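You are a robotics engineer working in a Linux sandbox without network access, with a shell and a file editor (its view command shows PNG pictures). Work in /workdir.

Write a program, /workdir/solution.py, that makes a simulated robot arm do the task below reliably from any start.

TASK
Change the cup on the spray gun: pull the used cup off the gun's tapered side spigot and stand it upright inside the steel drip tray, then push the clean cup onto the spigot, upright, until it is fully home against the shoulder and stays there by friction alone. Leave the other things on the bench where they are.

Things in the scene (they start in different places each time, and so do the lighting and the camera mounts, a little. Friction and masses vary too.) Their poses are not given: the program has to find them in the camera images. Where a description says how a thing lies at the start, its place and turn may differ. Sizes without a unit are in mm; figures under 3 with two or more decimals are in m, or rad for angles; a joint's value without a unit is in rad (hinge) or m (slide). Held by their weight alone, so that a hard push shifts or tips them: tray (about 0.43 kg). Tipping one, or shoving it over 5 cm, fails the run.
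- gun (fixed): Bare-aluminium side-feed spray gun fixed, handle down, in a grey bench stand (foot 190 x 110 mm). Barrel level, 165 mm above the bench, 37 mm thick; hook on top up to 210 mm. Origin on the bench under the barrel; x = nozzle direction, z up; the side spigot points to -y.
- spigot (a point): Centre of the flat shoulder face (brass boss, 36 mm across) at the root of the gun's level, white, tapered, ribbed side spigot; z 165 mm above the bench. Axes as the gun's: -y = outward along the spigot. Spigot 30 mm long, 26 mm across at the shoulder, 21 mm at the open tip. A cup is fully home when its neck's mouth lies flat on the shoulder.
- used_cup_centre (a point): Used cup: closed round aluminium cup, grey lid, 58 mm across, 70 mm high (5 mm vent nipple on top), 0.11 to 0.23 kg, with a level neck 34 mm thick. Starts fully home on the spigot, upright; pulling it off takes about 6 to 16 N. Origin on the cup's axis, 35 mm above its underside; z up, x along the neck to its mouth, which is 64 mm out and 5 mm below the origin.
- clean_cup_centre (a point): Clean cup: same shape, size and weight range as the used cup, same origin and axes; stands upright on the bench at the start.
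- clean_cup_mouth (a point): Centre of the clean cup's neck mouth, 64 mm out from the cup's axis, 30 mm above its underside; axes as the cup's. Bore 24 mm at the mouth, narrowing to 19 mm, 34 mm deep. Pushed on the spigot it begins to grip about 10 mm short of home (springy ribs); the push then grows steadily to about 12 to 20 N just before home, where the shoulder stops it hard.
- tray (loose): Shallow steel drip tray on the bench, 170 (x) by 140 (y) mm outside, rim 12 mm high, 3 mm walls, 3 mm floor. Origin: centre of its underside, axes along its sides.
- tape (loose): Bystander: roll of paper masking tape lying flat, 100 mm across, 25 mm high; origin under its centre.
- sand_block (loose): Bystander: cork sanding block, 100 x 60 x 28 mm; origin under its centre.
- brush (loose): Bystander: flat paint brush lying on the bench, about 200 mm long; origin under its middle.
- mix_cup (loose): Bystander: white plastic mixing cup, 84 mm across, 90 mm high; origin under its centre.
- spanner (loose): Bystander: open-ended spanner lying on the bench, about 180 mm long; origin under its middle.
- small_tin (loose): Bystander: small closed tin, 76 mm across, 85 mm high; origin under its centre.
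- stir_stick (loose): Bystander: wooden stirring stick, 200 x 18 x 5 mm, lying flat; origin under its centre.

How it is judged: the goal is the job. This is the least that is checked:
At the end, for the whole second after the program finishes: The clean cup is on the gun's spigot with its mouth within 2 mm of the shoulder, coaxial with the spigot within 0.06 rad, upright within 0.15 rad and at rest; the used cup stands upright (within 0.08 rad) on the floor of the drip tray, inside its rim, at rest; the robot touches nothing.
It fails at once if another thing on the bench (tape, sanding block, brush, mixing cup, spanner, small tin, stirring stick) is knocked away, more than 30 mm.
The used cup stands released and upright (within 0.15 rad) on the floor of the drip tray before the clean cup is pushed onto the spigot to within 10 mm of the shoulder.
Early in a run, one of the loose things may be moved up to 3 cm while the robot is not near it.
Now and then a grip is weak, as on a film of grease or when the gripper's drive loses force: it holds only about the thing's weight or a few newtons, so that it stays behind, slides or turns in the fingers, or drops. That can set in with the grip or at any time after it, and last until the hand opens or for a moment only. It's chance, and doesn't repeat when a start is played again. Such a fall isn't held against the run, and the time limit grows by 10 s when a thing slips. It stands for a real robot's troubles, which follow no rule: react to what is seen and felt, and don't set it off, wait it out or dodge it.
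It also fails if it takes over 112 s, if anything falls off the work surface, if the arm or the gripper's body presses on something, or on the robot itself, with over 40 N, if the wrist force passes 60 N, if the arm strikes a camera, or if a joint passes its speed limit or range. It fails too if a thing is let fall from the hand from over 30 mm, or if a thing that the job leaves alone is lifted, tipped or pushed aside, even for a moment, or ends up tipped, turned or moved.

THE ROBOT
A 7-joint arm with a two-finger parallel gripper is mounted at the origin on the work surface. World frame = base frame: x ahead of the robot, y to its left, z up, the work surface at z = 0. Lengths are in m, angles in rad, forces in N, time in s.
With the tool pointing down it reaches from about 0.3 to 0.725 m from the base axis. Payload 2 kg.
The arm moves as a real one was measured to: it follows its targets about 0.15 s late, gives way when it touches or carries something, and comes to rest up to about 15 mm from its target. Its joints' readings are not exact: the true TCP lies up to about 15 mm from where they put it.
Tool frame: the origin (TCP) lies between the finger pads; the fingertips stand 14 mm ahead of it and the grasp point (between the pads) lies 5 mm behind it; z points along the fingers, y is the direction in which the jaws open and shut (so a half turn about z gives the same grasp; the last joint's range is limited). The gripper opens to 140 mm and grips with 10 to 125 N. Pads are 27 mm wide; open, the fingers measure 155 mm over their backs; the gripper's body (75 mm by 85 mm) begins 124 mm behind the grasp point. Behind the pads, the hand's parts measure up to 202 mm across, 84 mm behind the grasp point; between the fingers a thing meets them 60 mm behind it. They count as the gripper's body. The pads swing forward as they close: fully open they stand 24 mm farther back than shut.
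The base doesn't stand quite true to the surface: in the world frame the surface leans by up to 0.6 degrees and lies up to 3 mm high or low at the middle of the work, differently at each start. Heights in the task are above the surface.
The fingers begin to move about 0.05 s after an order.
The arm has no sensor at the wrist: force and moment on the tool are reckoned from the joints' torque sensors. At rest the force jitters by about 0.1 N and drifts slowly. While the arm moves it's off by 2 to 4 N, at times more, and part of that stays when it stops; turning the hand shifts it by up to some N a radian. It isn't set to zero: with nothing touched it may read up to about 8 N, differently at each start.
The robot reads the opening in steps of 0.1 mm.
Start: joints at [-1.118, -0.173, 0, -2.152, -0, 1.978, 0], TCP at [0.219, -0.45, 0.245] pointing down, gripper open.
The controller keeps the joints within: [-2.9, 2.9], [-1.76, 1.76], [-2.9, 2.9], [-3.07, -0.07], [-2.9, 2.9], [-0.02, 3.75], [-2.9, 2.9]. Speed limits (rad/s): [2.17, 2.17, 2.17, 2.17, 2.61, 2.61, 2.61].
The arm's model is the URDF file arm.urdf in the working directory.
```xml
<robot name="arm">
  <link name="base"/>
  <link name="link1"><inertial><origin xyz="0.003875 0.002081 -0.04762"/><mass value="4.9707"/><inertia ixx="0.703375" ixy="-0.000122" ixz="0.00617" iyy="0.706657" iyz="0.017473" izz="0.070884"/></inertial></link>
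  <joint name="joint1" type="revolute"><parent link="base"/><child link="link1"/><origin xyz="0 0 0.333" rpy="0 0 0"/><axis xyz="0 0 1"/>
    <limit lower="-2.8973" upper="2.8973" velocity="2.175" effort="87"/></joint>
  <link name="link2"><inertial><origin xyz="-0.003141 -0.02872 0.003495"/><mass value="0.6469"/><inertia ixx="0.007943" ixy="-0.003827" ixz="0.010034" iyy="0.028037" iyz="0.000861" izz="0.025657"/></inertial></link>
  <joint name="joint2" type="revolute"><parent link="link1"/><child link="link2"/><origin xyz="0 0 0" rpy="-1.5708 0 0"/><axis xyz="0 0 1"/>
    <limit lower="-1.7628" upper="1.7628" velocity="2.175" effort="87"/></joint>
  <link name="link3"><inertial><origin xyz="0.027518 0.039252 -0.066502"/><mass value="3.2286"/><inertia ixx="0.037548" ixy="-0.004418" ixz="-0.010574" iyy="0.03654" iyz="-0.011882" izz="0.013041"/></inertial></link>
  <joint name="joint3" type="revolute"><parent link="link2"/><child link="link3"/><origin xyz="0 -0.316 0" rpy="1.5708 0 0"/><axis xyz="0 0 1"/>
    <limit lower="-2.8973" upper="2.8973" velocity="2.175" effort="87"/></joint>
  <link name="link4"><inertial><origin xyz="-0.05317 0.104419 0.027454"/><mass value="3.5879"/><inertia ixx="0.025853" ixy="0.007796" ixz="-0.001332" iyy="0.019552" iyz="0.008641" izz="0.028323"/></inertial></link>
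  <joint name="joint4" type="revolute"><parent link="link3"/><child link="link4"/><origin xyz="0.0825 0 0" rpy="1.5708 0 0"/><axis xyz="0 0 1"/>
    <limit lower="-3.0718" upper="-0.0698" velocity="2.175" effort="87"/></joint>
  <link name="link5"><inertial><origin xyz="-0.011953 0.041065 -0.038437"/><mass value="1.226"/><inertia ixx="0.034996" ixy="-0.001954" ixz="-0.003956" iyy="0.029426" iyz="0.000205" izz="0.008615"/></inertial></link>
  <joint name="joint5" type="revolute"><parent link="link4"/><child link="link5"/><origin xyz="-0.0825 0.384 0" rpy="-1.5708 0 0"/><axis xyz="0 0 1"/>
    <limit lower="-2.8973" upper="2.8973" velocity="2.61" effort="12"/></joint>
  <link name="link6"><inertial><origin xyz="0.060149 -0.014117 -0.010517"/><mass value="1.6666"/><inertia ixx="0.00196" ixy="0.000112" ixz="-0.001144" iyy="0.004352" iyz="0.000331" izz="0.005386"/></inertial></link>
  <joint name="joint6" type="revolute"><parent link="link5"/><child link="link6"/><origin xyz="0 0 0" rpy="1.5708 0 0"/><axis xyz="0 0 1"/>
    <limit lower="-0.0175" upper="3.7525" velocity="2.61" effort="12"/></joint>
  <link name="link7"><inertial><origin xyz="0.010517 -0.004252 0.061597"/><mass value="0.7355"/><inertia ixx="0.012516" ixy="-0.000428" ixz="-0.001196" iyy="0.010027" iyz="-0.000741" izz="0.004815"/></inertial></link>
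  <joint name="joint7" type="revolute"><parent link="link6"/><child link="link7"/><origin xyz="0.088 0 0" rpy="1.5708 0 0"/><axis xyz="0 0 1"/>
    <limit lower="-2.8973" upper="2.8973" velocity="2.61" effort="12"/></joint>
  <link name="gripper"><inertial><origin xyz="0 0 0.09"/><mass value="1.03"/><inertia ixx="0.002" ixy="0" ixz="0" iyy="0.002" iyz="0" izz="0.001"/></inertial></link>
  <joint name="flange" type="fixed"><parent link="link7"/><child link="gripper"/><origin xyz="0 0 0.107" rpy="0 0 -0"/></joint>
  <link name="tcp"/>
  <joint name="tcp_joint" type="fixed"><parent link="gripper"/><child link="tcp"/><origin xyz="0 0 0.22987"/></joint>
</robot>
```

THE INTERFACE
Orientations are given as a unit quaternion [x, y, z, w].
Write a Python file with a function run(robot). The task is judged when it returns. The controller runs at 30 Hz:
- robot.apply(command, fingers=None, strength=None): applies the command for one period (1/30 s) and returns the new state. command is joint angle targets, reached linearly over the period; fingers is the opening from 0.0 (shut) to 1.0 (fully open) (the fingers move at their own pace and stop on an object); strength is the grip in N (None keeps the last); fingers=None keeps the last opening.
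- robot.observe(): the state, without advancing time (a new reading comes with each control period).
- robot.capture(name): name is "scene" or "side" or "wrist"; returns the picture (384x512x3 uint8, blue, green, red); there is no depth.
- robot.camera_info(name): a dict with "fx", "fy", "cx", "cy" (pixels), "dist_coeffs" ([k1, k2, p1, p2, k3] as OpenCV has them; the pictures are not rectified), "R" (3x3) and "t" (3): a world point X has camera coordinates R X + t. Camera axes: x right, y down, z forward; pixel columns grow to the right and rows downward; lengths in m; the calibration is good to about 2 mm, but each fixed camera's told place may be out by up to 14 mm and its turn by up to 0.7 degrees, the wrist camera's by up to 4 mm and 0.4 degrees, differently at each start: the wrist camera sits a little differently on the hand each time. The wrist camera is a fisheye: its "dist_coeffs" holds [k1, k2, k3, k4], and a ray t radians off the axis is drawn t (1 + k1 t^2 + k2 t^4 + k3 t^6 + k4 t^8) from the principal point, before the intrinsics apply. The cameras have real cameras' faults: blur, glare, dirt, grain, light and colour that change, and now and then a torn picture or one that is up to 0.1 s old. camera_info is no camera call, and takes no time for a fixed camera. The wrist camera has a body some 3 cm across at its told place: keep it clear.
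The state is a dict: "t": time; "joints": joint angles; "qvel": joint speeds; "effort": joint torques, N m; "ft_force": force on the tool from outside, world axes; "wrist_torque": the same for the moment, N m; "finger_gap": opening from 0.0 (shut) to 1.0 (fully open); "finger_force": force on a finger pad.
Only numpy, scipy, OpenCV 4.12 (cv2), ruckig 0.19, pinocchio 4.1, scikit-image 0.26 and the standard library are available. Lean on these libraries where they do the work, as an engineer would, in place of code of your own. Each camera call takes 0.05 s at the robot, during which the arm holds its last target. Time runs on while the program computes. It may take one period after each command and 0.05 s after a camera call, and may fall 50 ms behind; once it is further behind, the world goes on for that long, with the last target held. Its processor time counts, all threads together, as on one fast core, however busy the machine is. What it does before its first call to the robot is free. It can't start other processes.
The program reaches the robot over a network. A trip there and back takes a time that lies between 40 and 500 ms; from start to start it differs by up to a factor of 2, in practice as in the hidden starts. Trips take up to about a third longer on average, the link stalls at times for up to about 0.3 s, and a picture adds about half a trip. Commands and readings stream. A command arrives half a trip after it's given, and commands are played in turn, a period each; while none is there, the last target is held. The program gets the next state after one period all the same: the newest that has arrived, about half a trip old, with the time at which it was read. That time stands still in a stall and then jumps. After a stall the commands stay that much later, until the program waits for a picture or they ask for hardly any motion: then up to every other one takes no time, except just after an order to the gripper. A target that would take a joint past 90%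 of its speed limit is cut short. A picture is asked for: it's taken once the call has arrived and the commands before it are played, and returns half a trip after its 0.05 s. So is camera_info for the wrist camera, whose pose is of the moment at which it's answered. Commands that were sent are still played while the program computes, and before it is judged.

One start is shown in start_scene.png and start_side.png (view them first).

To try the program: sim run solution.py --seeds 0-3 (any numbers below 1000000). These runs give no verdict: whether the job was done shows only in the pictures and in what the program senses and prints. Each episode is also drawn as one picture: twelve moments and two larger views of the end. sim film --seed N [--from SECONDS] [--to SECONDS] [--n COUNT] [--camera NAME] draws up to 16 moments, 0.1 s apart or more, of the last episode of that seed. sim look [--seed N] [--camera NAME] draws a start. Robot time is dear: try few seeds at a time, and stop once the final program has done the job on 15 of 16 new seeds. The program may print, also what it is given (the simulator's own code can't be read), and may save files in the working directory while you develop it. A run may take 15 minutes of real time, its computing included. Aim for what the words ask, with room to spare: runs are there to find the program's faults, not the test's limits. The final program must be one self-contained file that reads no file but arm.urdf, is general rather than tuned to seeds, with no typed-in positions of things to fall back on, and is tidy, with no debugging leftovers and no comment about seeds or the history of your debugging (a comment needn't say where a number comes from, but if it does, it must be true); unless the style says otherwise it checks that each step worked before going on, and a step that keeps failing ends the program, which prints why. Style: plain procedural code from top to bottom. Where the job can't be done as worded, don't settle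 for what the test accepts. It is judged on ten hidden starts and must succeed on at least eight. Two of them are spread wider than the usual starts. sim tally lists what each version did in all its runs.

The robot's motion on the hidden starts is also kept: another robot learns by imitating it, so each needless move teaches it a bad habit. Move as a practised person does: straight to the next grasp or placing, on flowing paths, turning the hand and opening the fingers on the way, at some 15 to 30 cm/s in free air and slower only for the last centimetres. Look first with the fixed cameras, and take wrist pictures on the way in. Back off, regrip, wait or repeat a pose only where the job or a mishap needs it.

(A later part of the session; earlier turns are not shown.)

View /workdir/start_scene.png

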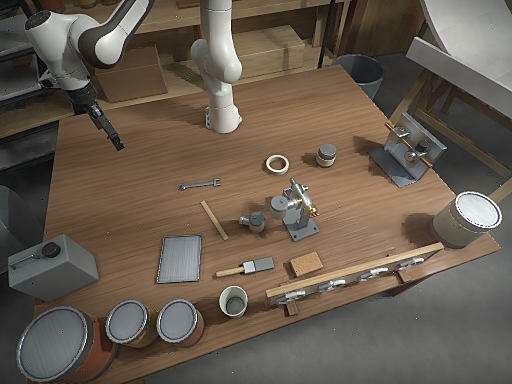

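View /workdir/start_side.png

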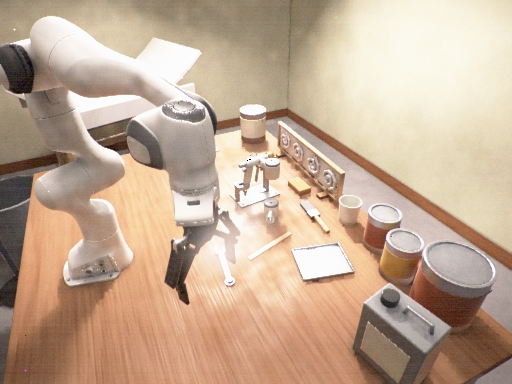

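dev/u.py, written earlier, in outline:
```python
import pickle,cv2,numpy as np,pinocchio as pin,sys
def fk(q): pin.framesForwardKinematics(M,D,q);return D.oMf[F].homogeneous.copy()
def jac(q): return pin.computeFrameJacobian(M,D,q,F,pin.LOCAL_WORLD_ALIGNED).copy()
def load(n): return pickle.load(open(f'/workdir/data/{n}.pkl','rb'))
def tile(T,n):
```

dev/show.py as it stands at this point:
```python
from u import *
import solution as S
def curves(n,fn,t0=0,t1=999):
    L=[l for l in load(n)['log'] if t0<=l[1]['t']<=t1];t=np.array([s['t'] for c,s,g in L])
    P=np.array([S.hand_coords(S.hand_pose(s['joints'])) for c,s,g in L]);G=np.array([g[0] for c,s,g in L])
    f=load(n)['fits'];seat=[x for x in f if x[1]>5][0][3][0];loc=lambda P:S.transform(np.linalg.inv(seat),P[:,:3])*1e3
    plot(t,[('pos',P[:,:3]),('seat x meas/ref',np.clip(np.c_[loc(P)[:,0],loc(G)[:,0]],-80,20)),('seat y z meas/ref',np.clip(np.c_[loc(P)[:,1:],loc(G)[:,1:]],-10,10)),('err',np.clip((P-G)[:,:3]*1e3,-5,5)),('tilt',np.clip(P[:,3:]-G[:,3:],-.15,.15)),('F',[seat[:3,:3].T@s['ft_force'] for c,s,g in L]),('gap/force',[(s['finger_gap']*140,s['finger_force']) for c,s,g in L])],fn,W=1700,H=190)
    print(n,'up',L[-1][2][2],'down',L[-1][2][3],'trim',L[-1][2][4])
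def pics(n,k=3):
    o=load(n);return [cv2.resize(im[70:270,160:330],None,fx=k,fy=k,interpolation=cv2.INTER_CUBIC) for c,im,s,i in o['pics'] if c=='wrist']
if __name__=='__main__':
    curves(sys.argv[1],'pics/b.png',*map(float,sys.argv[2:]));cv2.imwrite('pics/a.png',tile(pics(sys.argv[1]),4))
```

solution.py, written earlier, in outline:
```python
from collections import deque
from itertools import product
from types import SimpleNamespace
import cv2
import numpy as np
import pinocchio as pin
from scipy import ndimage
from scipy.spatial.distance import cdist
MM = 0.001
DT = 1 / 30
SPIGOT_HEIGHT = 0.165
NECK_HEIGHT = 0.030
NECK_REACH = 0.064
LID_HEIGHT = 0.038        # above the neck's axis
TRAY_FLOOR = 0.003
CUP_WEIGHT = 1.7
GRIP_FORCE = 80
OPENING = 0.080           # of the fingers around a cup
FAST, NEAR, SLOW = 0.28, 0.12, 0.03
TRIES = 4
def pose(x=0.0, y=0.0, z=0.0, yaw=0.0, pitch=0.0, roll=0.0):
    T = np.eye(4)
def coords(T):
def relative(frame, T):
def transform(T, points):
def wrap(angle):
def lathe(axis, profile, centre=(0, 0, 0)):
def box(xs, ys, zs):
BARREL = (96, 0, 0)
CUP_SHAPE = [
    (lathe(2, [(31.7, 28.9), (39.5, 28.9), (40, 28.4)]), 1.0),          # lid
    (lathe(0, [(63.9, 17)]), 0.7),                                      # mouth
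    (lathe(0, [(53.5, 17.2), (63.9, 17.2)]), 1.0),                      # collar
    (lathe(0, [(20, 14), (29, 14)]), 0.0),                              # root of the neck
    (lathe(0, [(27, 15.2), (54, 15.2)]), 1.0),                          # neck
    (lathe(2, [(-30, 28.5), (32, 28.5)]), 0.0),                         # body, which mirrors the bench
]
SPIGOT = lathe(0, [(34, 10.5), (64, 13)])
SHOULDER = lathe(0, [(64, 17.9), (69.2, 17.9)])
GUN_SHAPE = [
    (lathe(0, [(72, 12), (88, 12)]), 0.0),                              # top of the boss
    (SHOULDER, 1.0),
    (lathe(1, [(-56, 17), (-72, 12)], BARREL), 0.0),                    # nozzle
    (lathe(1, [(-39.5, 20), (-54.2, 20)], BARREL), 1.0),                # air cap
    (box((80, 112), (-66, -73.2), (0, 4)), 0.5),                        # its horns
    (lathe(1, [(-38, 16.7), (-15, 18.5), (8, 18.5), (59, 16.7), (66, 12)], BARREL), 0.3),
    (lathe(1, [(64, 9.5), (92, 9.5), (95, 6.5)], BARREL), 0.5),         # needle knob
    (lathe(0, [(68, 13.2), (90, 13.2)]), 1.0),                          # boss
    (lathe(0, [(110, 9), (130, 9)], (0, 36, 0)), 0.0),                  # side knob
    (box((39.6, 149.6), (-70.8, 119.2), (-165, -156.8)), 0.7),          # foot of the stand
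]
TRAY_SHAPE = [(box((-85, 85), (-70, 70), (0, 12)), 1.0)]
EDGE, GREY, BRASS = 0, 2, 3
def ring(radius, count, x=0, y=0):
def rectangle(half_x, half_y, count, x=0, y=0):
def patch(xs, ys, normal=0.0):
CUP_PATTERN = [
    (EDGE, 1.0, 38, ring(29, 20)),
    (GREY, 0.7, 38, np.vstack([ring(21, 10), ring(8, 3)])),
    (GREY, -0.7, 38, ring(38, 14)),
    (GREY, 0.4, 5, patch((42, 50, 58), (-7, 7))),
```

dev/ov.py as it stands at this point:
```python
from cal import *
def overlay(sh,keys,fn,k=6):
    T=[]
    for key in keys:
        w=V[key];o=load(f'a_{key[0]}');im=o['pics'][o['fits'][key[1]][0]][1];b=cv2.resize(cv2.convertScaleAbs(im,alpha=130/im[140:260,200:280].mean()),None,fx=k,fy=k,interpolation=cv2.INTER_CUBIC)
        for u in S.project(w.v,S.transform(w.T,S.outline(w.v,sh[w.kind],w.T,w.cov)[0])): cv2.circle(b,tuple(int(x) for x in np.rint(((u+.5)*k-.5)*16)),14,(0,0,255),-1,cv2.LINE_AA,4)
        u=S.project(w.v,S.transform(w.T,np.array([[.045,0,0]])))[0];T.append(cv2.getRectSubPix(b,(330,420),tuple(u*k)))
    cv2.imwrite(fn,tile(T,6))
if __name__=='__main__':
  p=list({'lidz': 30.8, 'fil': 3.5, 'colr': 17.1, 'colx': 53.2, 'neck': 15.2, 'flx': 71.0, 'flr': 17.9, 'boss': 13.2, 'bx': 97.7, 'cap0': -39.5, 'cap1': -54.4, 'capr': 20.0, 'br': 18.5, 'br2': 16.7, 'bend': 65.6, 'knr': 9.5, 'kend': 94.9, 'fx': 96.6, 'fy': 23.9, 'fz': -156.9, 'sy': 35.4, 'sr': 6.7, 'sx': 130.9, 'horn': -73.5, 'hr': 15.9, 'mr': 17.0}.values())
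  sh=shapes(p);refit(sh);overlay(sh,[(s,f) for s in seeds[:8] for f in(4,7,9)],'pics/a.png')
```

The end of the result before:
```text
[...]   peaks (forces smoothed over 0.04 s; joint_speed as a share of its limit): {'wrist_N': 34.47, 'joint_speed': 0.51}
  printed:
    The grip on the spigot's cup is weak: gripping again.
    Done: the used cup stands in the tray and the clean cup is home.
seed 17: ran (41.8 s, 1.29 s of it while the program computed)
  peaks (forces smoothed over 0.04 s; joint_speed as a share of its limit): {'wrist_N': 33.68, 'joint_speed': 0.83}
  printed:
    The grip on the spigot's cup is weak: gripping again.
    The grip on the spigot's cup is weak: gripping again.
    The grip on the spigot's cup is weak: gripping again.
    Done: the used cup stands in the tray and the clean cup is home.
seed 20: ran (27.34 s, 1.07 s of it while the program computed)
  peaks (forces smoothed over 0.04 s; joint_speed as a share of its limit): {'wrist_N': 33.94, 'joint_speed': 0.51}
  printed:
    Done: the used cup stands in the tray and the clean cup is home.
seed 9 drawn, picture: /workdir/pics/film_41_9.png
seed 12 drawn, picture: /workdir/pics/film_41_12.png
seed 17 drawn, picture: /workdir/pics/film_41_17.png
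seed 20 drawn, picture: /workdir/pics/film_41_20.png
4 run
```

```bash
cd /workdir; cat > dev/fits.py <<'E'
from u import *
import solution as S
o=load(sys.argv[1]);seat=[x for x in o['fits'] if x[1]==10][0][3][0];mo=S.pose(.064)
for pi,n,cam,(T,m) in o['fits']:
    st=o['pics'][pi][2];h=S.hand_pose(st['joints']);print(pi,'t%.1f'%st['t'],n,'%.2f'%m,'seat',(S.coords(S.relative(seat@mo,T@mo))*1e3).round(1),'hand',(S.coords(S.relative(h,T))*1e3).round(1))
E
python3 dev/fits.py b_9; python3 dev/fits.py b_17; python3 dev/show.py b_17; cp pics/b.png pics/c.png; python3 dev/show.py b_9 20 62; python3 - <<'E'
import sys;sys.path.insert(0,'dev')
from u import *
for n in('b_12','b_17'):print([(round(s['t'],2),round(s['finger_gap']*140,1),round(s['finger_force'])) for c,s,g in load(n)['log'] if 6.5<s['t']<14 and s['finger_gap']<.45])
E
```

View /workdir/pics/b.png

View /workdir/pics/c.png

```text
2 t5.3 16 0.91 seat [-1.7 -0.1 -1.1 -1.7  1.   2.4] hand [  6.3  -3.4 -83.9 -72.8  10.3   4.4]
3 t7.5 10 0.86 seat [ 0. -0.  0.  0.  0. -0.] hand [ 1.4 -0.1  0.7  3.2 -0.  -1.6]
3 t7.5 6 0.81 seat [ 0.1  0.3 -0.7  1.   1.1  2.5] hand [1.5 0.2 0.  4.3 1.1 0.9]
4 t10.6 1 1.00 seat [ -300.1   -42.6  -163.2 -1516.7    -4.2     8.5] hand [   5.5  -18.8 -137.5 -673.1   -3.5    9.1]
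4 t10.6 6 0.76 seat [-249.7  -10.2  -26.9 -839.2    1.3   -0.1] hand [ 0.9  0.  -0.8  4.3  1.4  0.9]
5 t13.2 6 0.71 seat [-269.8  -15.7 -133.4 -835.3    0.5   -0.1] hand [ 1.2 -0.4  0.1  9.2  1.7  1.8]
6 t15.7 6 0.68 seat [ -514.5   153.1  -140.9 -2154.      0.1    -0.2] hand [   7.5   -0.7  -94.3 -329.3   -2.3  -10.9]
7 t21.1 6 0.68 seat [-40.7  -2.1  -0.5 -41.    0.7  -0.6] hand [  -0.7    0.1    0.2 -465.7    3.3   -1.6]
7 t21.1 11 0.76 seat [ 0.6 -0.2 -0.9  1.4  4.8  5.1] hand [  36.6  -17.6   -0.  -423.2    7.4    4.3]
8 t42.8 6 0.60 seat [-70.2  -5.5  -0.1 -85.6  -9.2   1.3] hand [  -1.1    0.3   -0.3 -508.3    3.4   -1.9]
8 t42.8 6 0.79 seat [-68.7   6.7   2.4 105.3  -9.8  -0.4] hand [   0.4   -0.4    2.2 -317.4    3.2   -1.2]
8 t42.8 6 0.56 seat [ -68.7   -5.2   -0.   -52.2  128.6 -131.5] hand [  -0.1   -2.2    8.6 -475.2  141.3 -134.3]
8 t42.8 6 0.80 seat [-68.7   6.7   2.3 104.9 -10.1  -0.5] hand [   0.4   -0.4    2.1 -317.8    2.8   -1.2]
8 t42.8 6 0.44 seat [ -72.    -0.9  -57.4   60.6  136.3 -111.3] hand [  -4.8   -3.3  -48.2 -362.3  149.2 -112.7]
8 t42.8 6 0.72 seat [-69.2   5.9  -1.2  70.9 149.4   5.6] hand [   1.1    0.9    8.8 -352.   162.3    4.4]
8 t42.8 6 0.20 seat [ -63.1    2.9  -14.6  -48.6  344.  -134.6] hand [  11.1    1.2    7.3 -472.3  356.7 -137.5]
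8 t42.8 6 0.46 seat [-72.3  -2.8 -53.6 -63.  109.9  -2. ] hand [  -2.9    2.3  -46.1 -486.   122.6   -5. ]
8 t42.8 6 0.29 seat [ -55.9    3.8  -12.9  -19.4  313.2 -125.7] hand [  16.7   -2.3    7.1 -442.8  325.9 -128.2]
9 t48.7 6 0.90 seat [ -512.1   151.9  -139.  -2170.3    -0.2    -0. ] hand [  21.3    1.4  -91.9 -437.9   -1.9   -4.7]
10 t54.1 6 0.88 seat [-39.9   0.2  -0.1  14.2   0.6  -2. ] hand [  -1.9   -0.4   -0.4 -407.2    8.7   -1.5]
10 t54.1 11 0.75 seat [ 0.6 -0.2 -0.8  2.9  4.2  5.8] hand [  35.2  -16.8   -1.3 -418.5   12.4    6.3]
11 t60.4 10 0.88 seat [-1.2  0.5 -3.4  0.5  3.4  1.7] hand [ 25.9   0.3 -87.9   3.7  -2.2  -0.5]
11 t60.4 6 0.93 seat [-2.4  0.2 -2.8 -1.9  3.8  5.7] hand [ 24.7   0.2 -87.2   1.3  -1.8   3.6]
2 t5.1 16 0.80 seat [-2.   0.3 -0.3  3.   1.1  0. ] hand [ 13.9   7.9 -79.3  37.9   0.2  -7.9]
6 t12.5 10 0.83 seat [-0.  0. -0.  0.  0.  0.] hand [ 3.3  2.2 -1.5  0.   0.5  4.9]
6 t12.5 6 0.80 seat [-0.1  0.4  0.5 10.5  1.1  0.1] hand [ 3.2  1.9 -0.9 10.5  1.6  5. ]
7 t16.4 1 1.00 seat [ -385.3   -67.7  -164.3 -1502.3     6.7    -1.8] hand [   23.     -0.7  -137.4 -2146.4    11.3     0.2]
7 t16.4 6 0.78 seat [-355.    23.8  -28.5  639.3    6.3    2.2] hand [ 2.8  0.5 -1.7 -4.8  2.2  5. ]
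8 t19.3 6 0.70 seat [-350.7   26.2 -135.8  621.4    0.7   -0.1] hand [  2.    0.9  -3.5 -25.5  -0.3   0.5]
9 t22.1 6 0.86 seat [-100.4   54.3 -135.5 1754.3   -0.     0. ] hand [-18.   15.8 -90.5 516.4 397.5 214.8]
10 t25.8 6 0.88 seat [ -95.    55.4 -135.4 1738.3    0.3   -0.1] hand [  44.9   -3.3  -84.6 -454.2 -268.   132.1]
11 t31.5 6 0.79 seat [-42.5  -2.2  -0.6  -1.9  -2.   -1.7] hand [  -1.7    0.7   -0.  -441.8 -270.5  130.2]
11 t31.5 11 0.74 seat [ 0.6 -2.3  0.7  0.8 -2.6 -2.5] hand [  35.4  -17.3   12.5 -439.2 -271.5  128.7]
12 t40.2 10 0.80 seat [-1.5 -1.7 -2.4 -1.9  5.2  2.2] hand [ 26.2  -1.7 -86.5  -6.5  -1.3  -2.5]
12 t40.2 6 0.88 seat [-2.7 -1.6 -1.6 -1.7  3.6 -3.4] hand [ 25.   -1.7 -85.8  -6.3  -3.   -8.1]
b_17 up [0.899  0.5646 0.1224 0.8876 0.7371 0.5743 0.3522] down [-1.1225 -2.5434 -0.6196 -1.1116 -0.8701 -0.7574 -0.3706] trim [ 0.3278 -0.3172 -0.0202  0.2272 -0.2648 -0.1199 -0.1511]
b_9 up [1.1598 0.6643 0.7105 1.1543 0.9203 1.1542 0.3596] down [-0.7212 -2.644  -0.4716 -0.4185 -0.8566 -0.6914 -0.344 ] trim [ 0.0591 -0.3756 -0.1325  0.4176 -0.2911 -0.0365 -0.0996]
[(7.61, 57.7, 8), (7.65, 57.7, 8), (7.68, 57.7, 8), (7.71, 57.7, 8), (7.74, 57.7, 8), (7.78, 57.7, 8), (7.81, 57.7, 8), (7.81, 57.7, 8), (7.83, 57.7, 8), (7.86, 57.7, 8), (7.89, 57.7, 8), (7.97, 57.7, 8), (8.0, 57.7, 8), (8.03, 57.7, 8), (8.06, 57.7, 8), (8.09, 57.7, 8), (8.15, 57.7, 8), (8.18, 57.7, 8), (8.2, 57.7, 8), (8.21, 57.7, 8), (8.24, 57.7, 8), (8.28, 57.7, 8), (8.32, 57.7, 8), (8.35, 57.7, 8), (8.38, 57.7, 8), (9.31, 56.0, 80), (9.34, 56.0, 80), (9.38, 56.0, 80), (9.38, 56.0, 80), (9.38, 56.0, 80), (9.4, 56.0, 80), (9.43, 56.0, 80), (9.47, 56.0, 80), (9.56, 56.0, 80), (9.59, 56.0, 80), (9.62, 56.0, 80), (9.66, 56.0, 80), (9.69, 56.0, 80), (9.72, 56.0, 80), (9.76, 56.0, 80), (9.79, 56.0, 80), (9.82, 56.0, 80), (9.86, 56.0, 80), (9.86, 56.0, 80), (9.87, 56.0, 80), (9.9, 56.0, 80), (9.93, 56.0, 80), (10.01, 56.0, 80), (10.04, 56.0, 80), (10.09, 56.0, 80), (10.12, 56.0, 80), (10.16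, 56.0, 80), (10.19, 56.0, 80), (10.22, 56.0, 80), (10.26, 56.0, 80), (10.29, 56.0, 80), (10.32, 56.0, 80), (10.37, 56.0, 80), (10.4, 56.0, 80), (10.43, 56.0, 80), (10.45, 56.0, 80), (10.48, 56.0, 80), (10.52, 56.0, 80), (10.57, 56.0, 80), (10.6, 56.0, 80), (10.63, 56.0, 80), (10.68, 56.0, 80), (10.71, 56.0, 80), (10.74, 56.0, 80), (10.76, 56.0, 80), (10.79, 56.0, 80), (10.82, 56.0, 80), (10.86, 56.0, 80), (10.89, 56.0, 80), (10.93, 56.0, 80), (10.94, 56.0, 80), (10.97, 56.0, 80), (11.01, 56.0, 80), (11.06, 56.0, 80), (11.09, 56.0, 80), (11.12, 56.0, 80), (11.16, 56.0, 80), (11.19, 56.0, 80), (11.22, 56.0, 80), (11.28, 56.0, 80), (11.31, 56.0, 80), (11.33, 56.0, 80), (11.37, 56.0, 80), (11.4, 56.0, 80), (11.43, 56.0, 80), (11.47, 56.0, 80), (11.5, 56.0, 80), (11.53, 56.0, 80), (11.57, 56.0, 80), (11.6, 56.0, 80), (11.63, 56.0, 80), (11.67, 56.0, 80), (11.7, 56.0, 80), (11.72, 56.0, 80), (11.75, 56.0, 80), (11.78, 56.0, 80), (11.84, 56.0, 80), (11.88, 56.0, 80), (11.91, 56.0, 80), (11.93, 56.0, 80), (11.97, 56.0, 80), (12.0, 56.0, 80), (12.03, 56.0, 80), (12.06, 56.0, 80), (12.09, 56.0, 80), (12.12, 56.0, 80), (12.15, 56.0, 80), (12.18, 56.0, 80), (12.22, 56.0, 80), (12.25, 56.0, 80), (12.28, 56.0, 80), (12.3, 56.0, 80), (12.32, 56.0, 80), (12.36, 56.0, 80), (12.39, 56.0, 80), (12.43, 56.0, 80), (12.47, 56.0, 80), (12.54, 56.0, 80), (12.57, 56.0, 80), (12.59, 56.0, 80), (12.62, 56.0, 80), (12.66, 56.0, 80), (12.69, 56.0, 80), (12.73, 56.0, 80), (12.77, 56.0, 80), (13.36, 56.0, 80), (13.38, 56.0, 80), (13.4, 56.0, 80), (13.43, 56.0, 80), (13.47, 56.0, 80), (13.54, 56.0, 80), (13.59, 56.0, 80), (13.62, 56.0, 80), (13.66, 56.0, 80), (13.7, 56.0, 80), (13.73, 56.0, 80), (13.77, 56.0, 80), (13.78, 56.0, 80), (13.82, 56.0, 80), (13.85, 56.0, 80), (13.9, 56.0, 80), (13.93, 56.0, 80), (13.97, 56.0, 80)]
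[(7.51, 57.8, 4), (7.54, 57.8, 3), (7.58, 57.8, 3), (7.59, 57.8, 3), (7.62, 57.8, 3), (7.66, 57.8, 3), (7.69, 57.8, 3), (7.78, 57.8, 3), (7.81, 57.8, 3), (7.83, 57.8, 3), (7.86, 57.8, 3), (7.89, 57.8, 3), (7.92, 57.8, 3), (7.95, 57.8, 3), (7.98, 57.8, 3), (8.02, 57.8, 3), (8.08, 57.8, 3), (8.12, 57.8, 3), (8.15, 57.8, 3), (8.18, 57.8, 3), (8.22, 57.8, 3), (8.24, 57.8, 3), (8.27, 57.8, 3), (8.3, 57.8, 3), (8.33, 57.8, 3), (8.38, 61.9, 0), (9.19, 57.8, 5), (9.22, 57.8, 5), (9.24, 57.8, 5), (9.28, 57.8, 5), (9.31, 57.8, 5), (9.36, 57.8, 5), (9.39, 57.8, 5), (9.43, 57.8, 5), (9.45, 57.8, 5), (9.48, 57.8, 5), (9.52, 57.8, 5), (9.55, 57.8, 5), (9.58, 57.8, 5), (9.62, 57.8, 5), (9.65, 57.8, 5), (9.69, 57.8, 5), (9.72, 57.8, 5), (9.76, 57.8, 5), (9.78, 57.8, 5), (9.81, 57.8, 5), (9.84, 57.8, 5), (9.89, 57.8, 5), (9.93, 57.8, 5), (9.96, 57.8, 5), (10.0, 60.0, 0), (10.79, 57.7, 7), (10.82, 57.7, 6), (10.89, 57.7, 6), (10.93, 57.7, 6), (10.96, 57.7, 6), (10.99, 57.7, 6), (11.03, 57.7, 6), (11.06, 57.7, 6), (11.07, 57.7, 6), (11.11, 57.7, 6), (11.14, 57.7, 6), (11.2, 57.7, 6), (11.23, 57.7, 6), (11.27, 57.7, 6), (11.31, 57.7, 6), (11.34, 57.7, 6), (11.38, 57.7, 6), (11.41, 57.7, 6), (11.44, 57.7, 6), (11.47, 57.7, 6), (11.51, 57.7, 6), (11.54, 57.7, 6), (11.57, 57.7, 6), (11.61, 57.7, 6), (11.62, 57.7, 6), (11.66, 57.7, 6), (12.57, 56.0, 80), (12.64, 56.0, 80), (12.68, 56.0, 80), (12.7, 56.0, 80), (12.73, 56.0, 80), (12.77, 56.0, 80), (12.8, 56.0, 80), (12.81, 56.0, 80), (12.84, 56.0, 80), (12.88, 56.0, 80), (12.91, 56.0, 80), (12.97, 56.0, 80), (13.01, 56.0, 80), (13.02, 56.0, 80), (13.03, 56.0, 80), (13.07, 56.0, 80), (13.1, 56.0, 80), (13.16, 56.0, 80), (13.19, 56.0, 80), (13.22, 56.0, 80), (13.28, 56.0, 80), (13.31, 56.0, 80), (13.34, 56.0, 80), (13.34, 56.0, 80), (13.38, 56.0, 80), (13.41, 56.0, 80), (13.44, 56.0, 80), (13.45, 56.0, 80), (13.48, 56.0, 80), (13.52, 56.0, 80), (13.55, 56.0, 80), (13.62, 56.0, 80), (13.66, 56.0, 80), (13.68, 56.0, 80), (13.71, 56.0, 80), (13.74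, 56.0, 80), (13.78, 56.0, 80), (13.84, 56.0, 80), (13.88, 56.0, 80), (13.89, 56.0, 80), (13.93, 56.0, 80), (13.96, 56.0, 80), (13.99, 56.0, 80), (13.99, 56.0, 80)]
```

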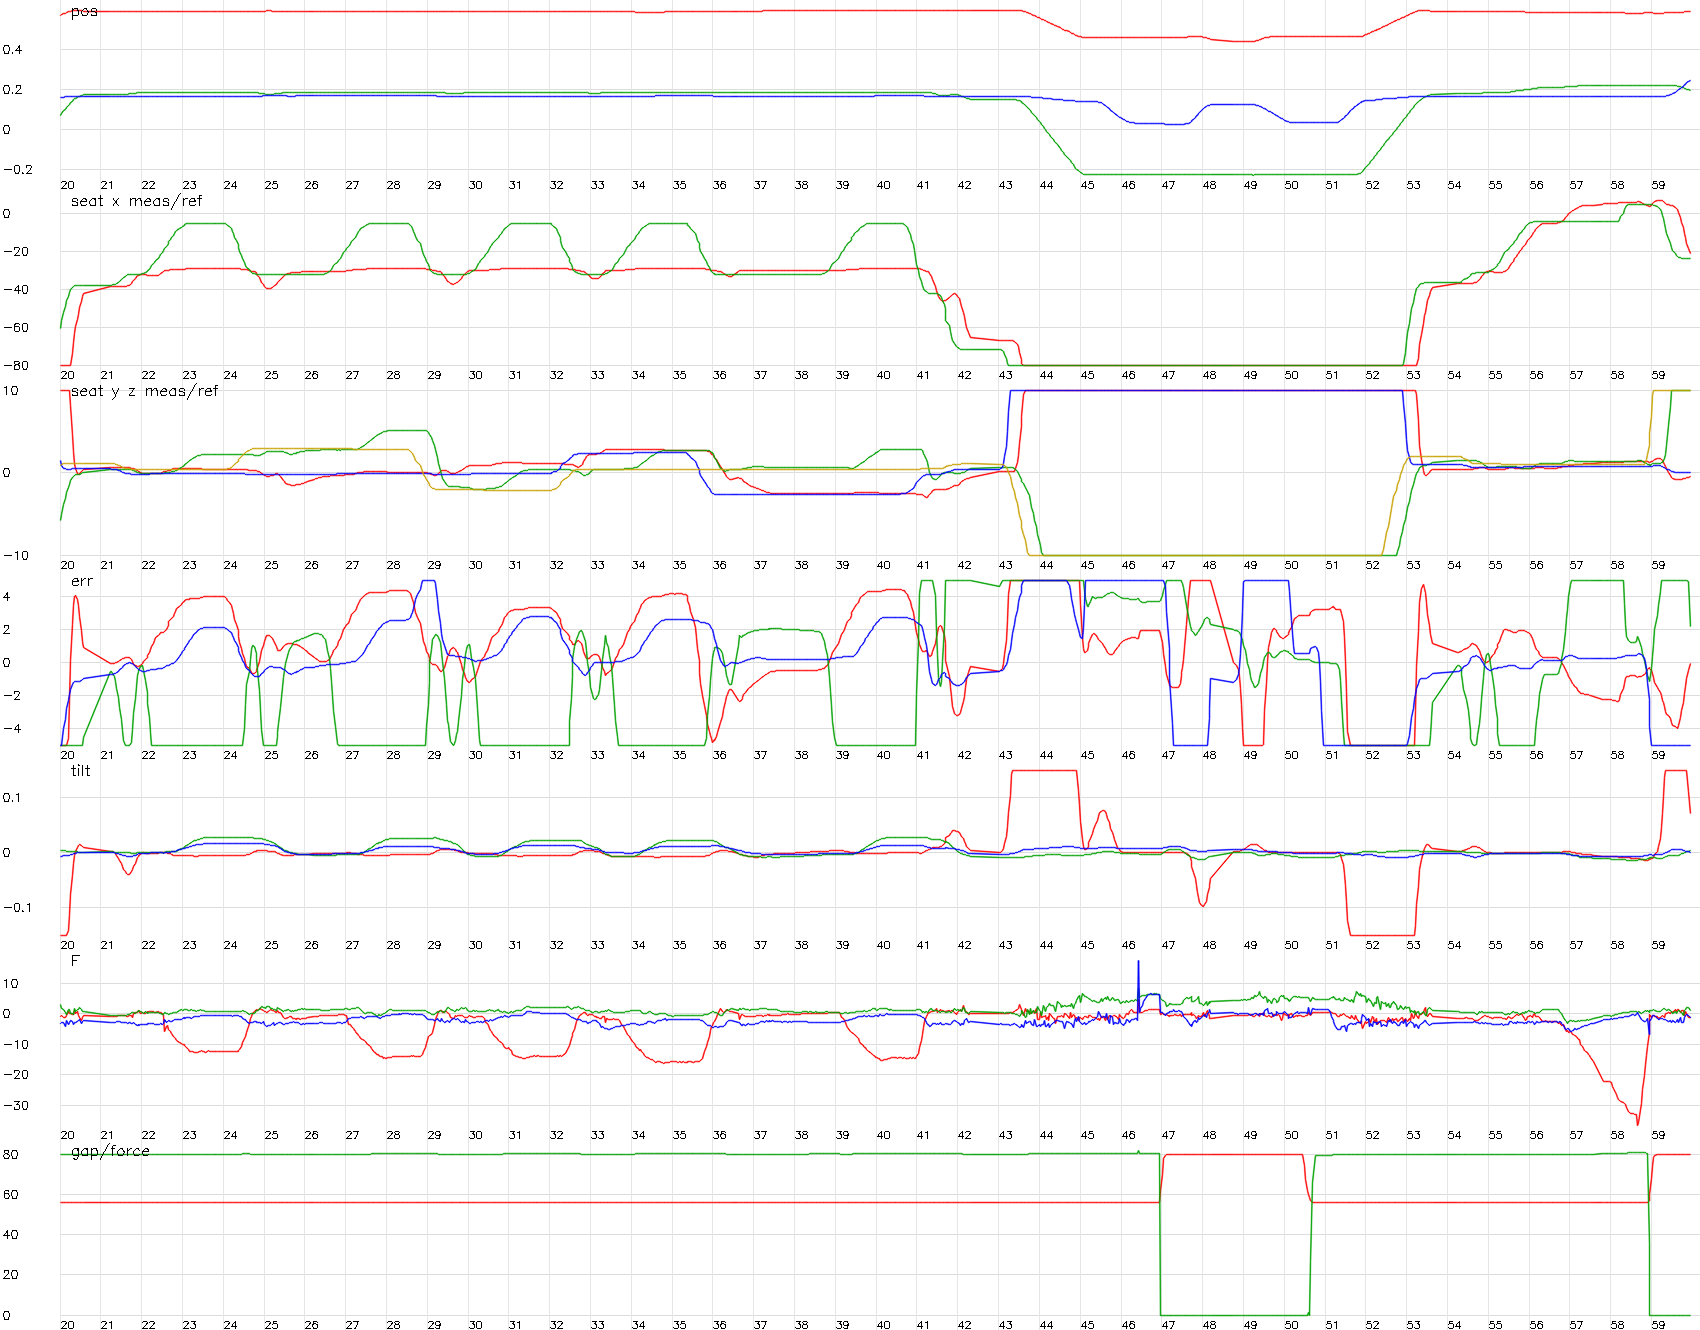

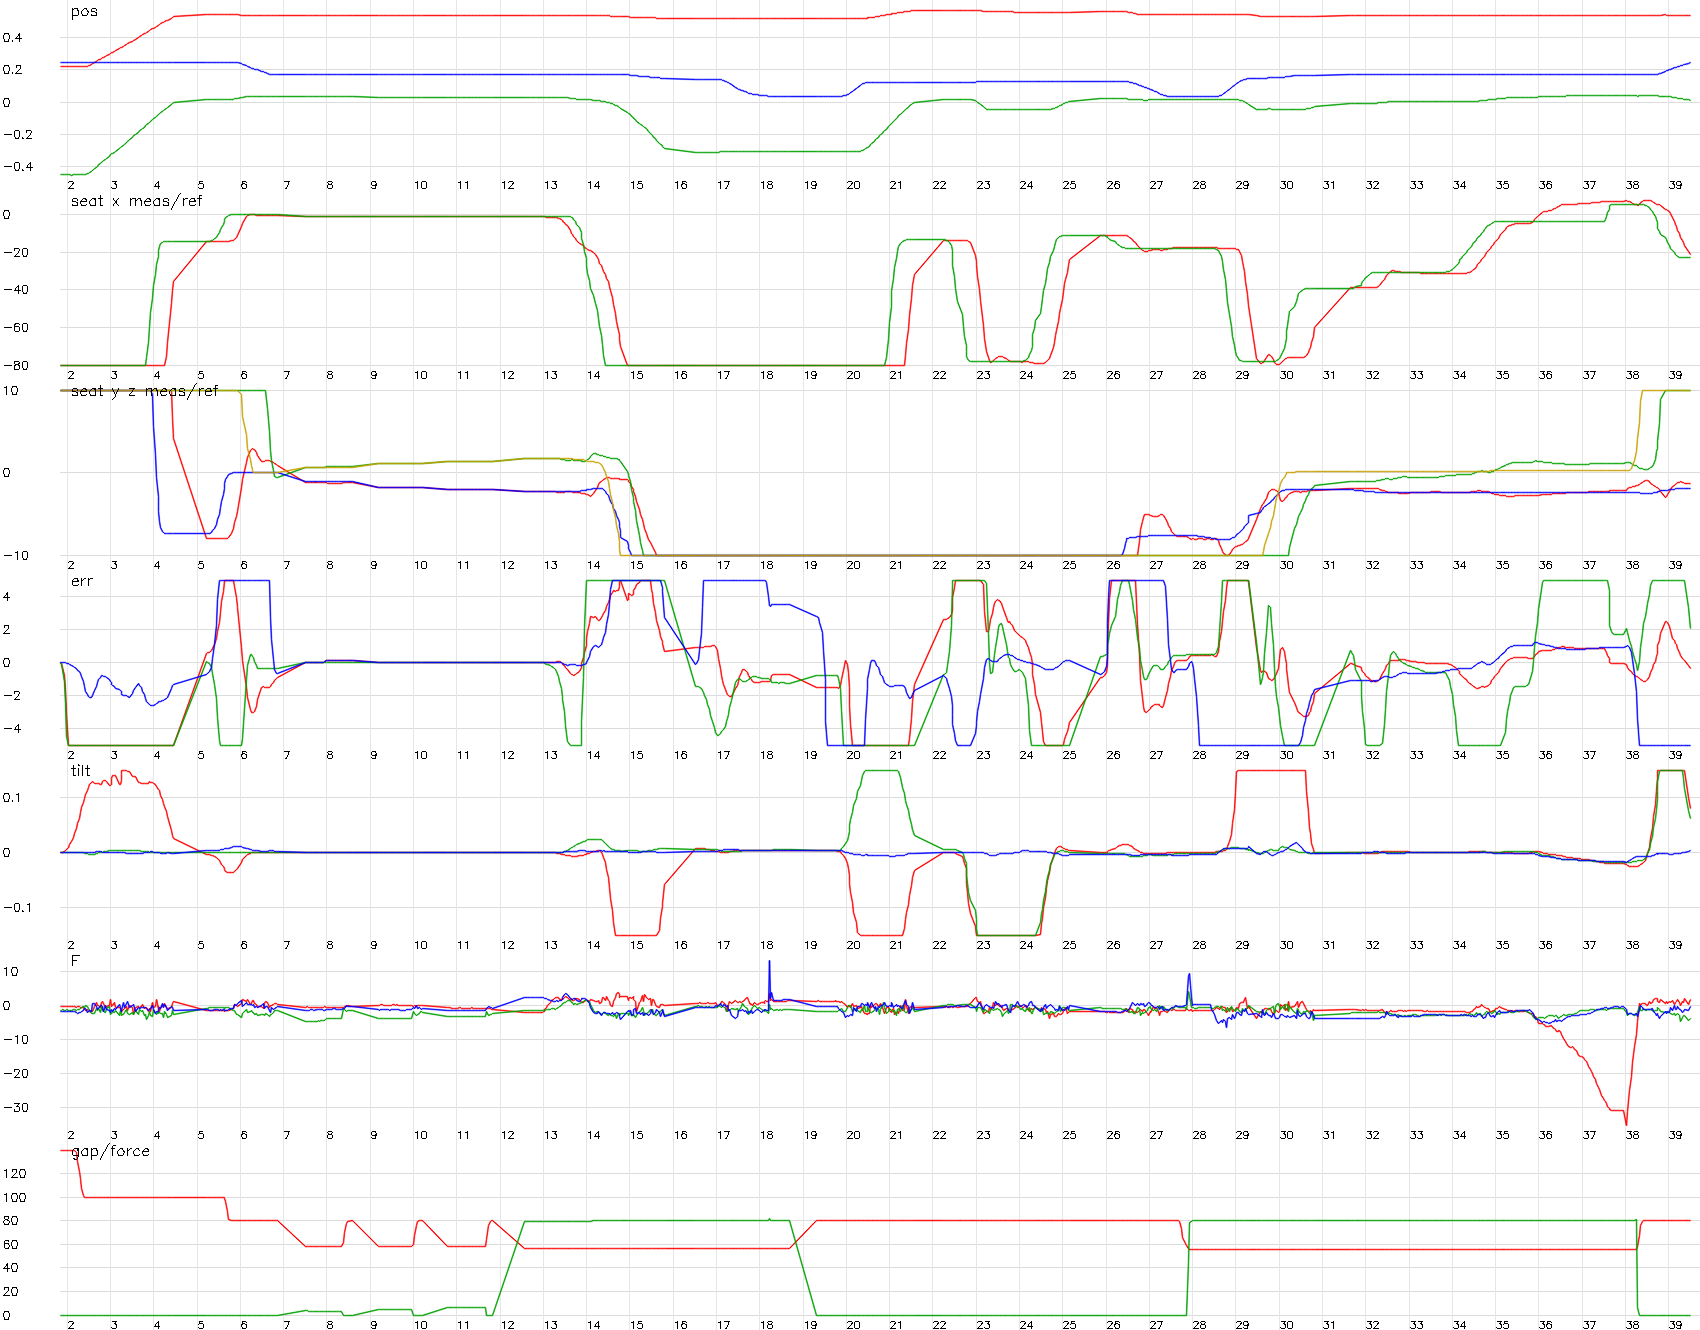

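```bash
cd /workdir; cat > dev/ovl.py <<'E'
from u import *
import solution as S
SH={1:S.TRAY_SHAPE,6:S.CUP_SHAPE,10:S.GUN_SHAPE,11:[(S.SPIGOT,1.)]+S.GUN_SHAPE,16:S.GUN_SHAPE[:2]+S.CUP_SHAPE+S.GUN_SHAPE[2:]}
T=[];k=3
for a in sys.argv[1:]:
    n,ids=a.split(':');o=load(n)
    for i in map(int,ids.split(',')):
        im=o['pics'][i][1];b=cv2.resize(im,None,fx=k,fy=k,interpolation=cv2.INTER_CUBIC)
        for ln in SH:
            f=[f for f in o['fits'] if f[0]==i and f[1]==ln]
            if not f:continue
            _,_,cam,(P,m)=max(f,key=lambda f:f[3][1]);v=S.make_view(im,o['info']['wrist'],cam)
            for u in S.project(v,S.transform(P,S.outline(v,SH[ln],P,[])[0])): cv2.circle(b,tuple(int(x) for x in np.rint(((u+.5)*k-.5)*16)),10,(0,0,255),-1,cv2.LINE_AA,4)
        b=b[70*k:290*k,140*k:350*k].copy();cv2.putText(b,f'{n}:{i}',(5,20),0,.7,(0,255,0),2);T.append(b)
cv2.imwrite('pics/a.png',tile(T,3))
E
python3 dev/ovl.py b_9:6,7,11 b_17:9,11,12
```

View /workdir/pics/a.png

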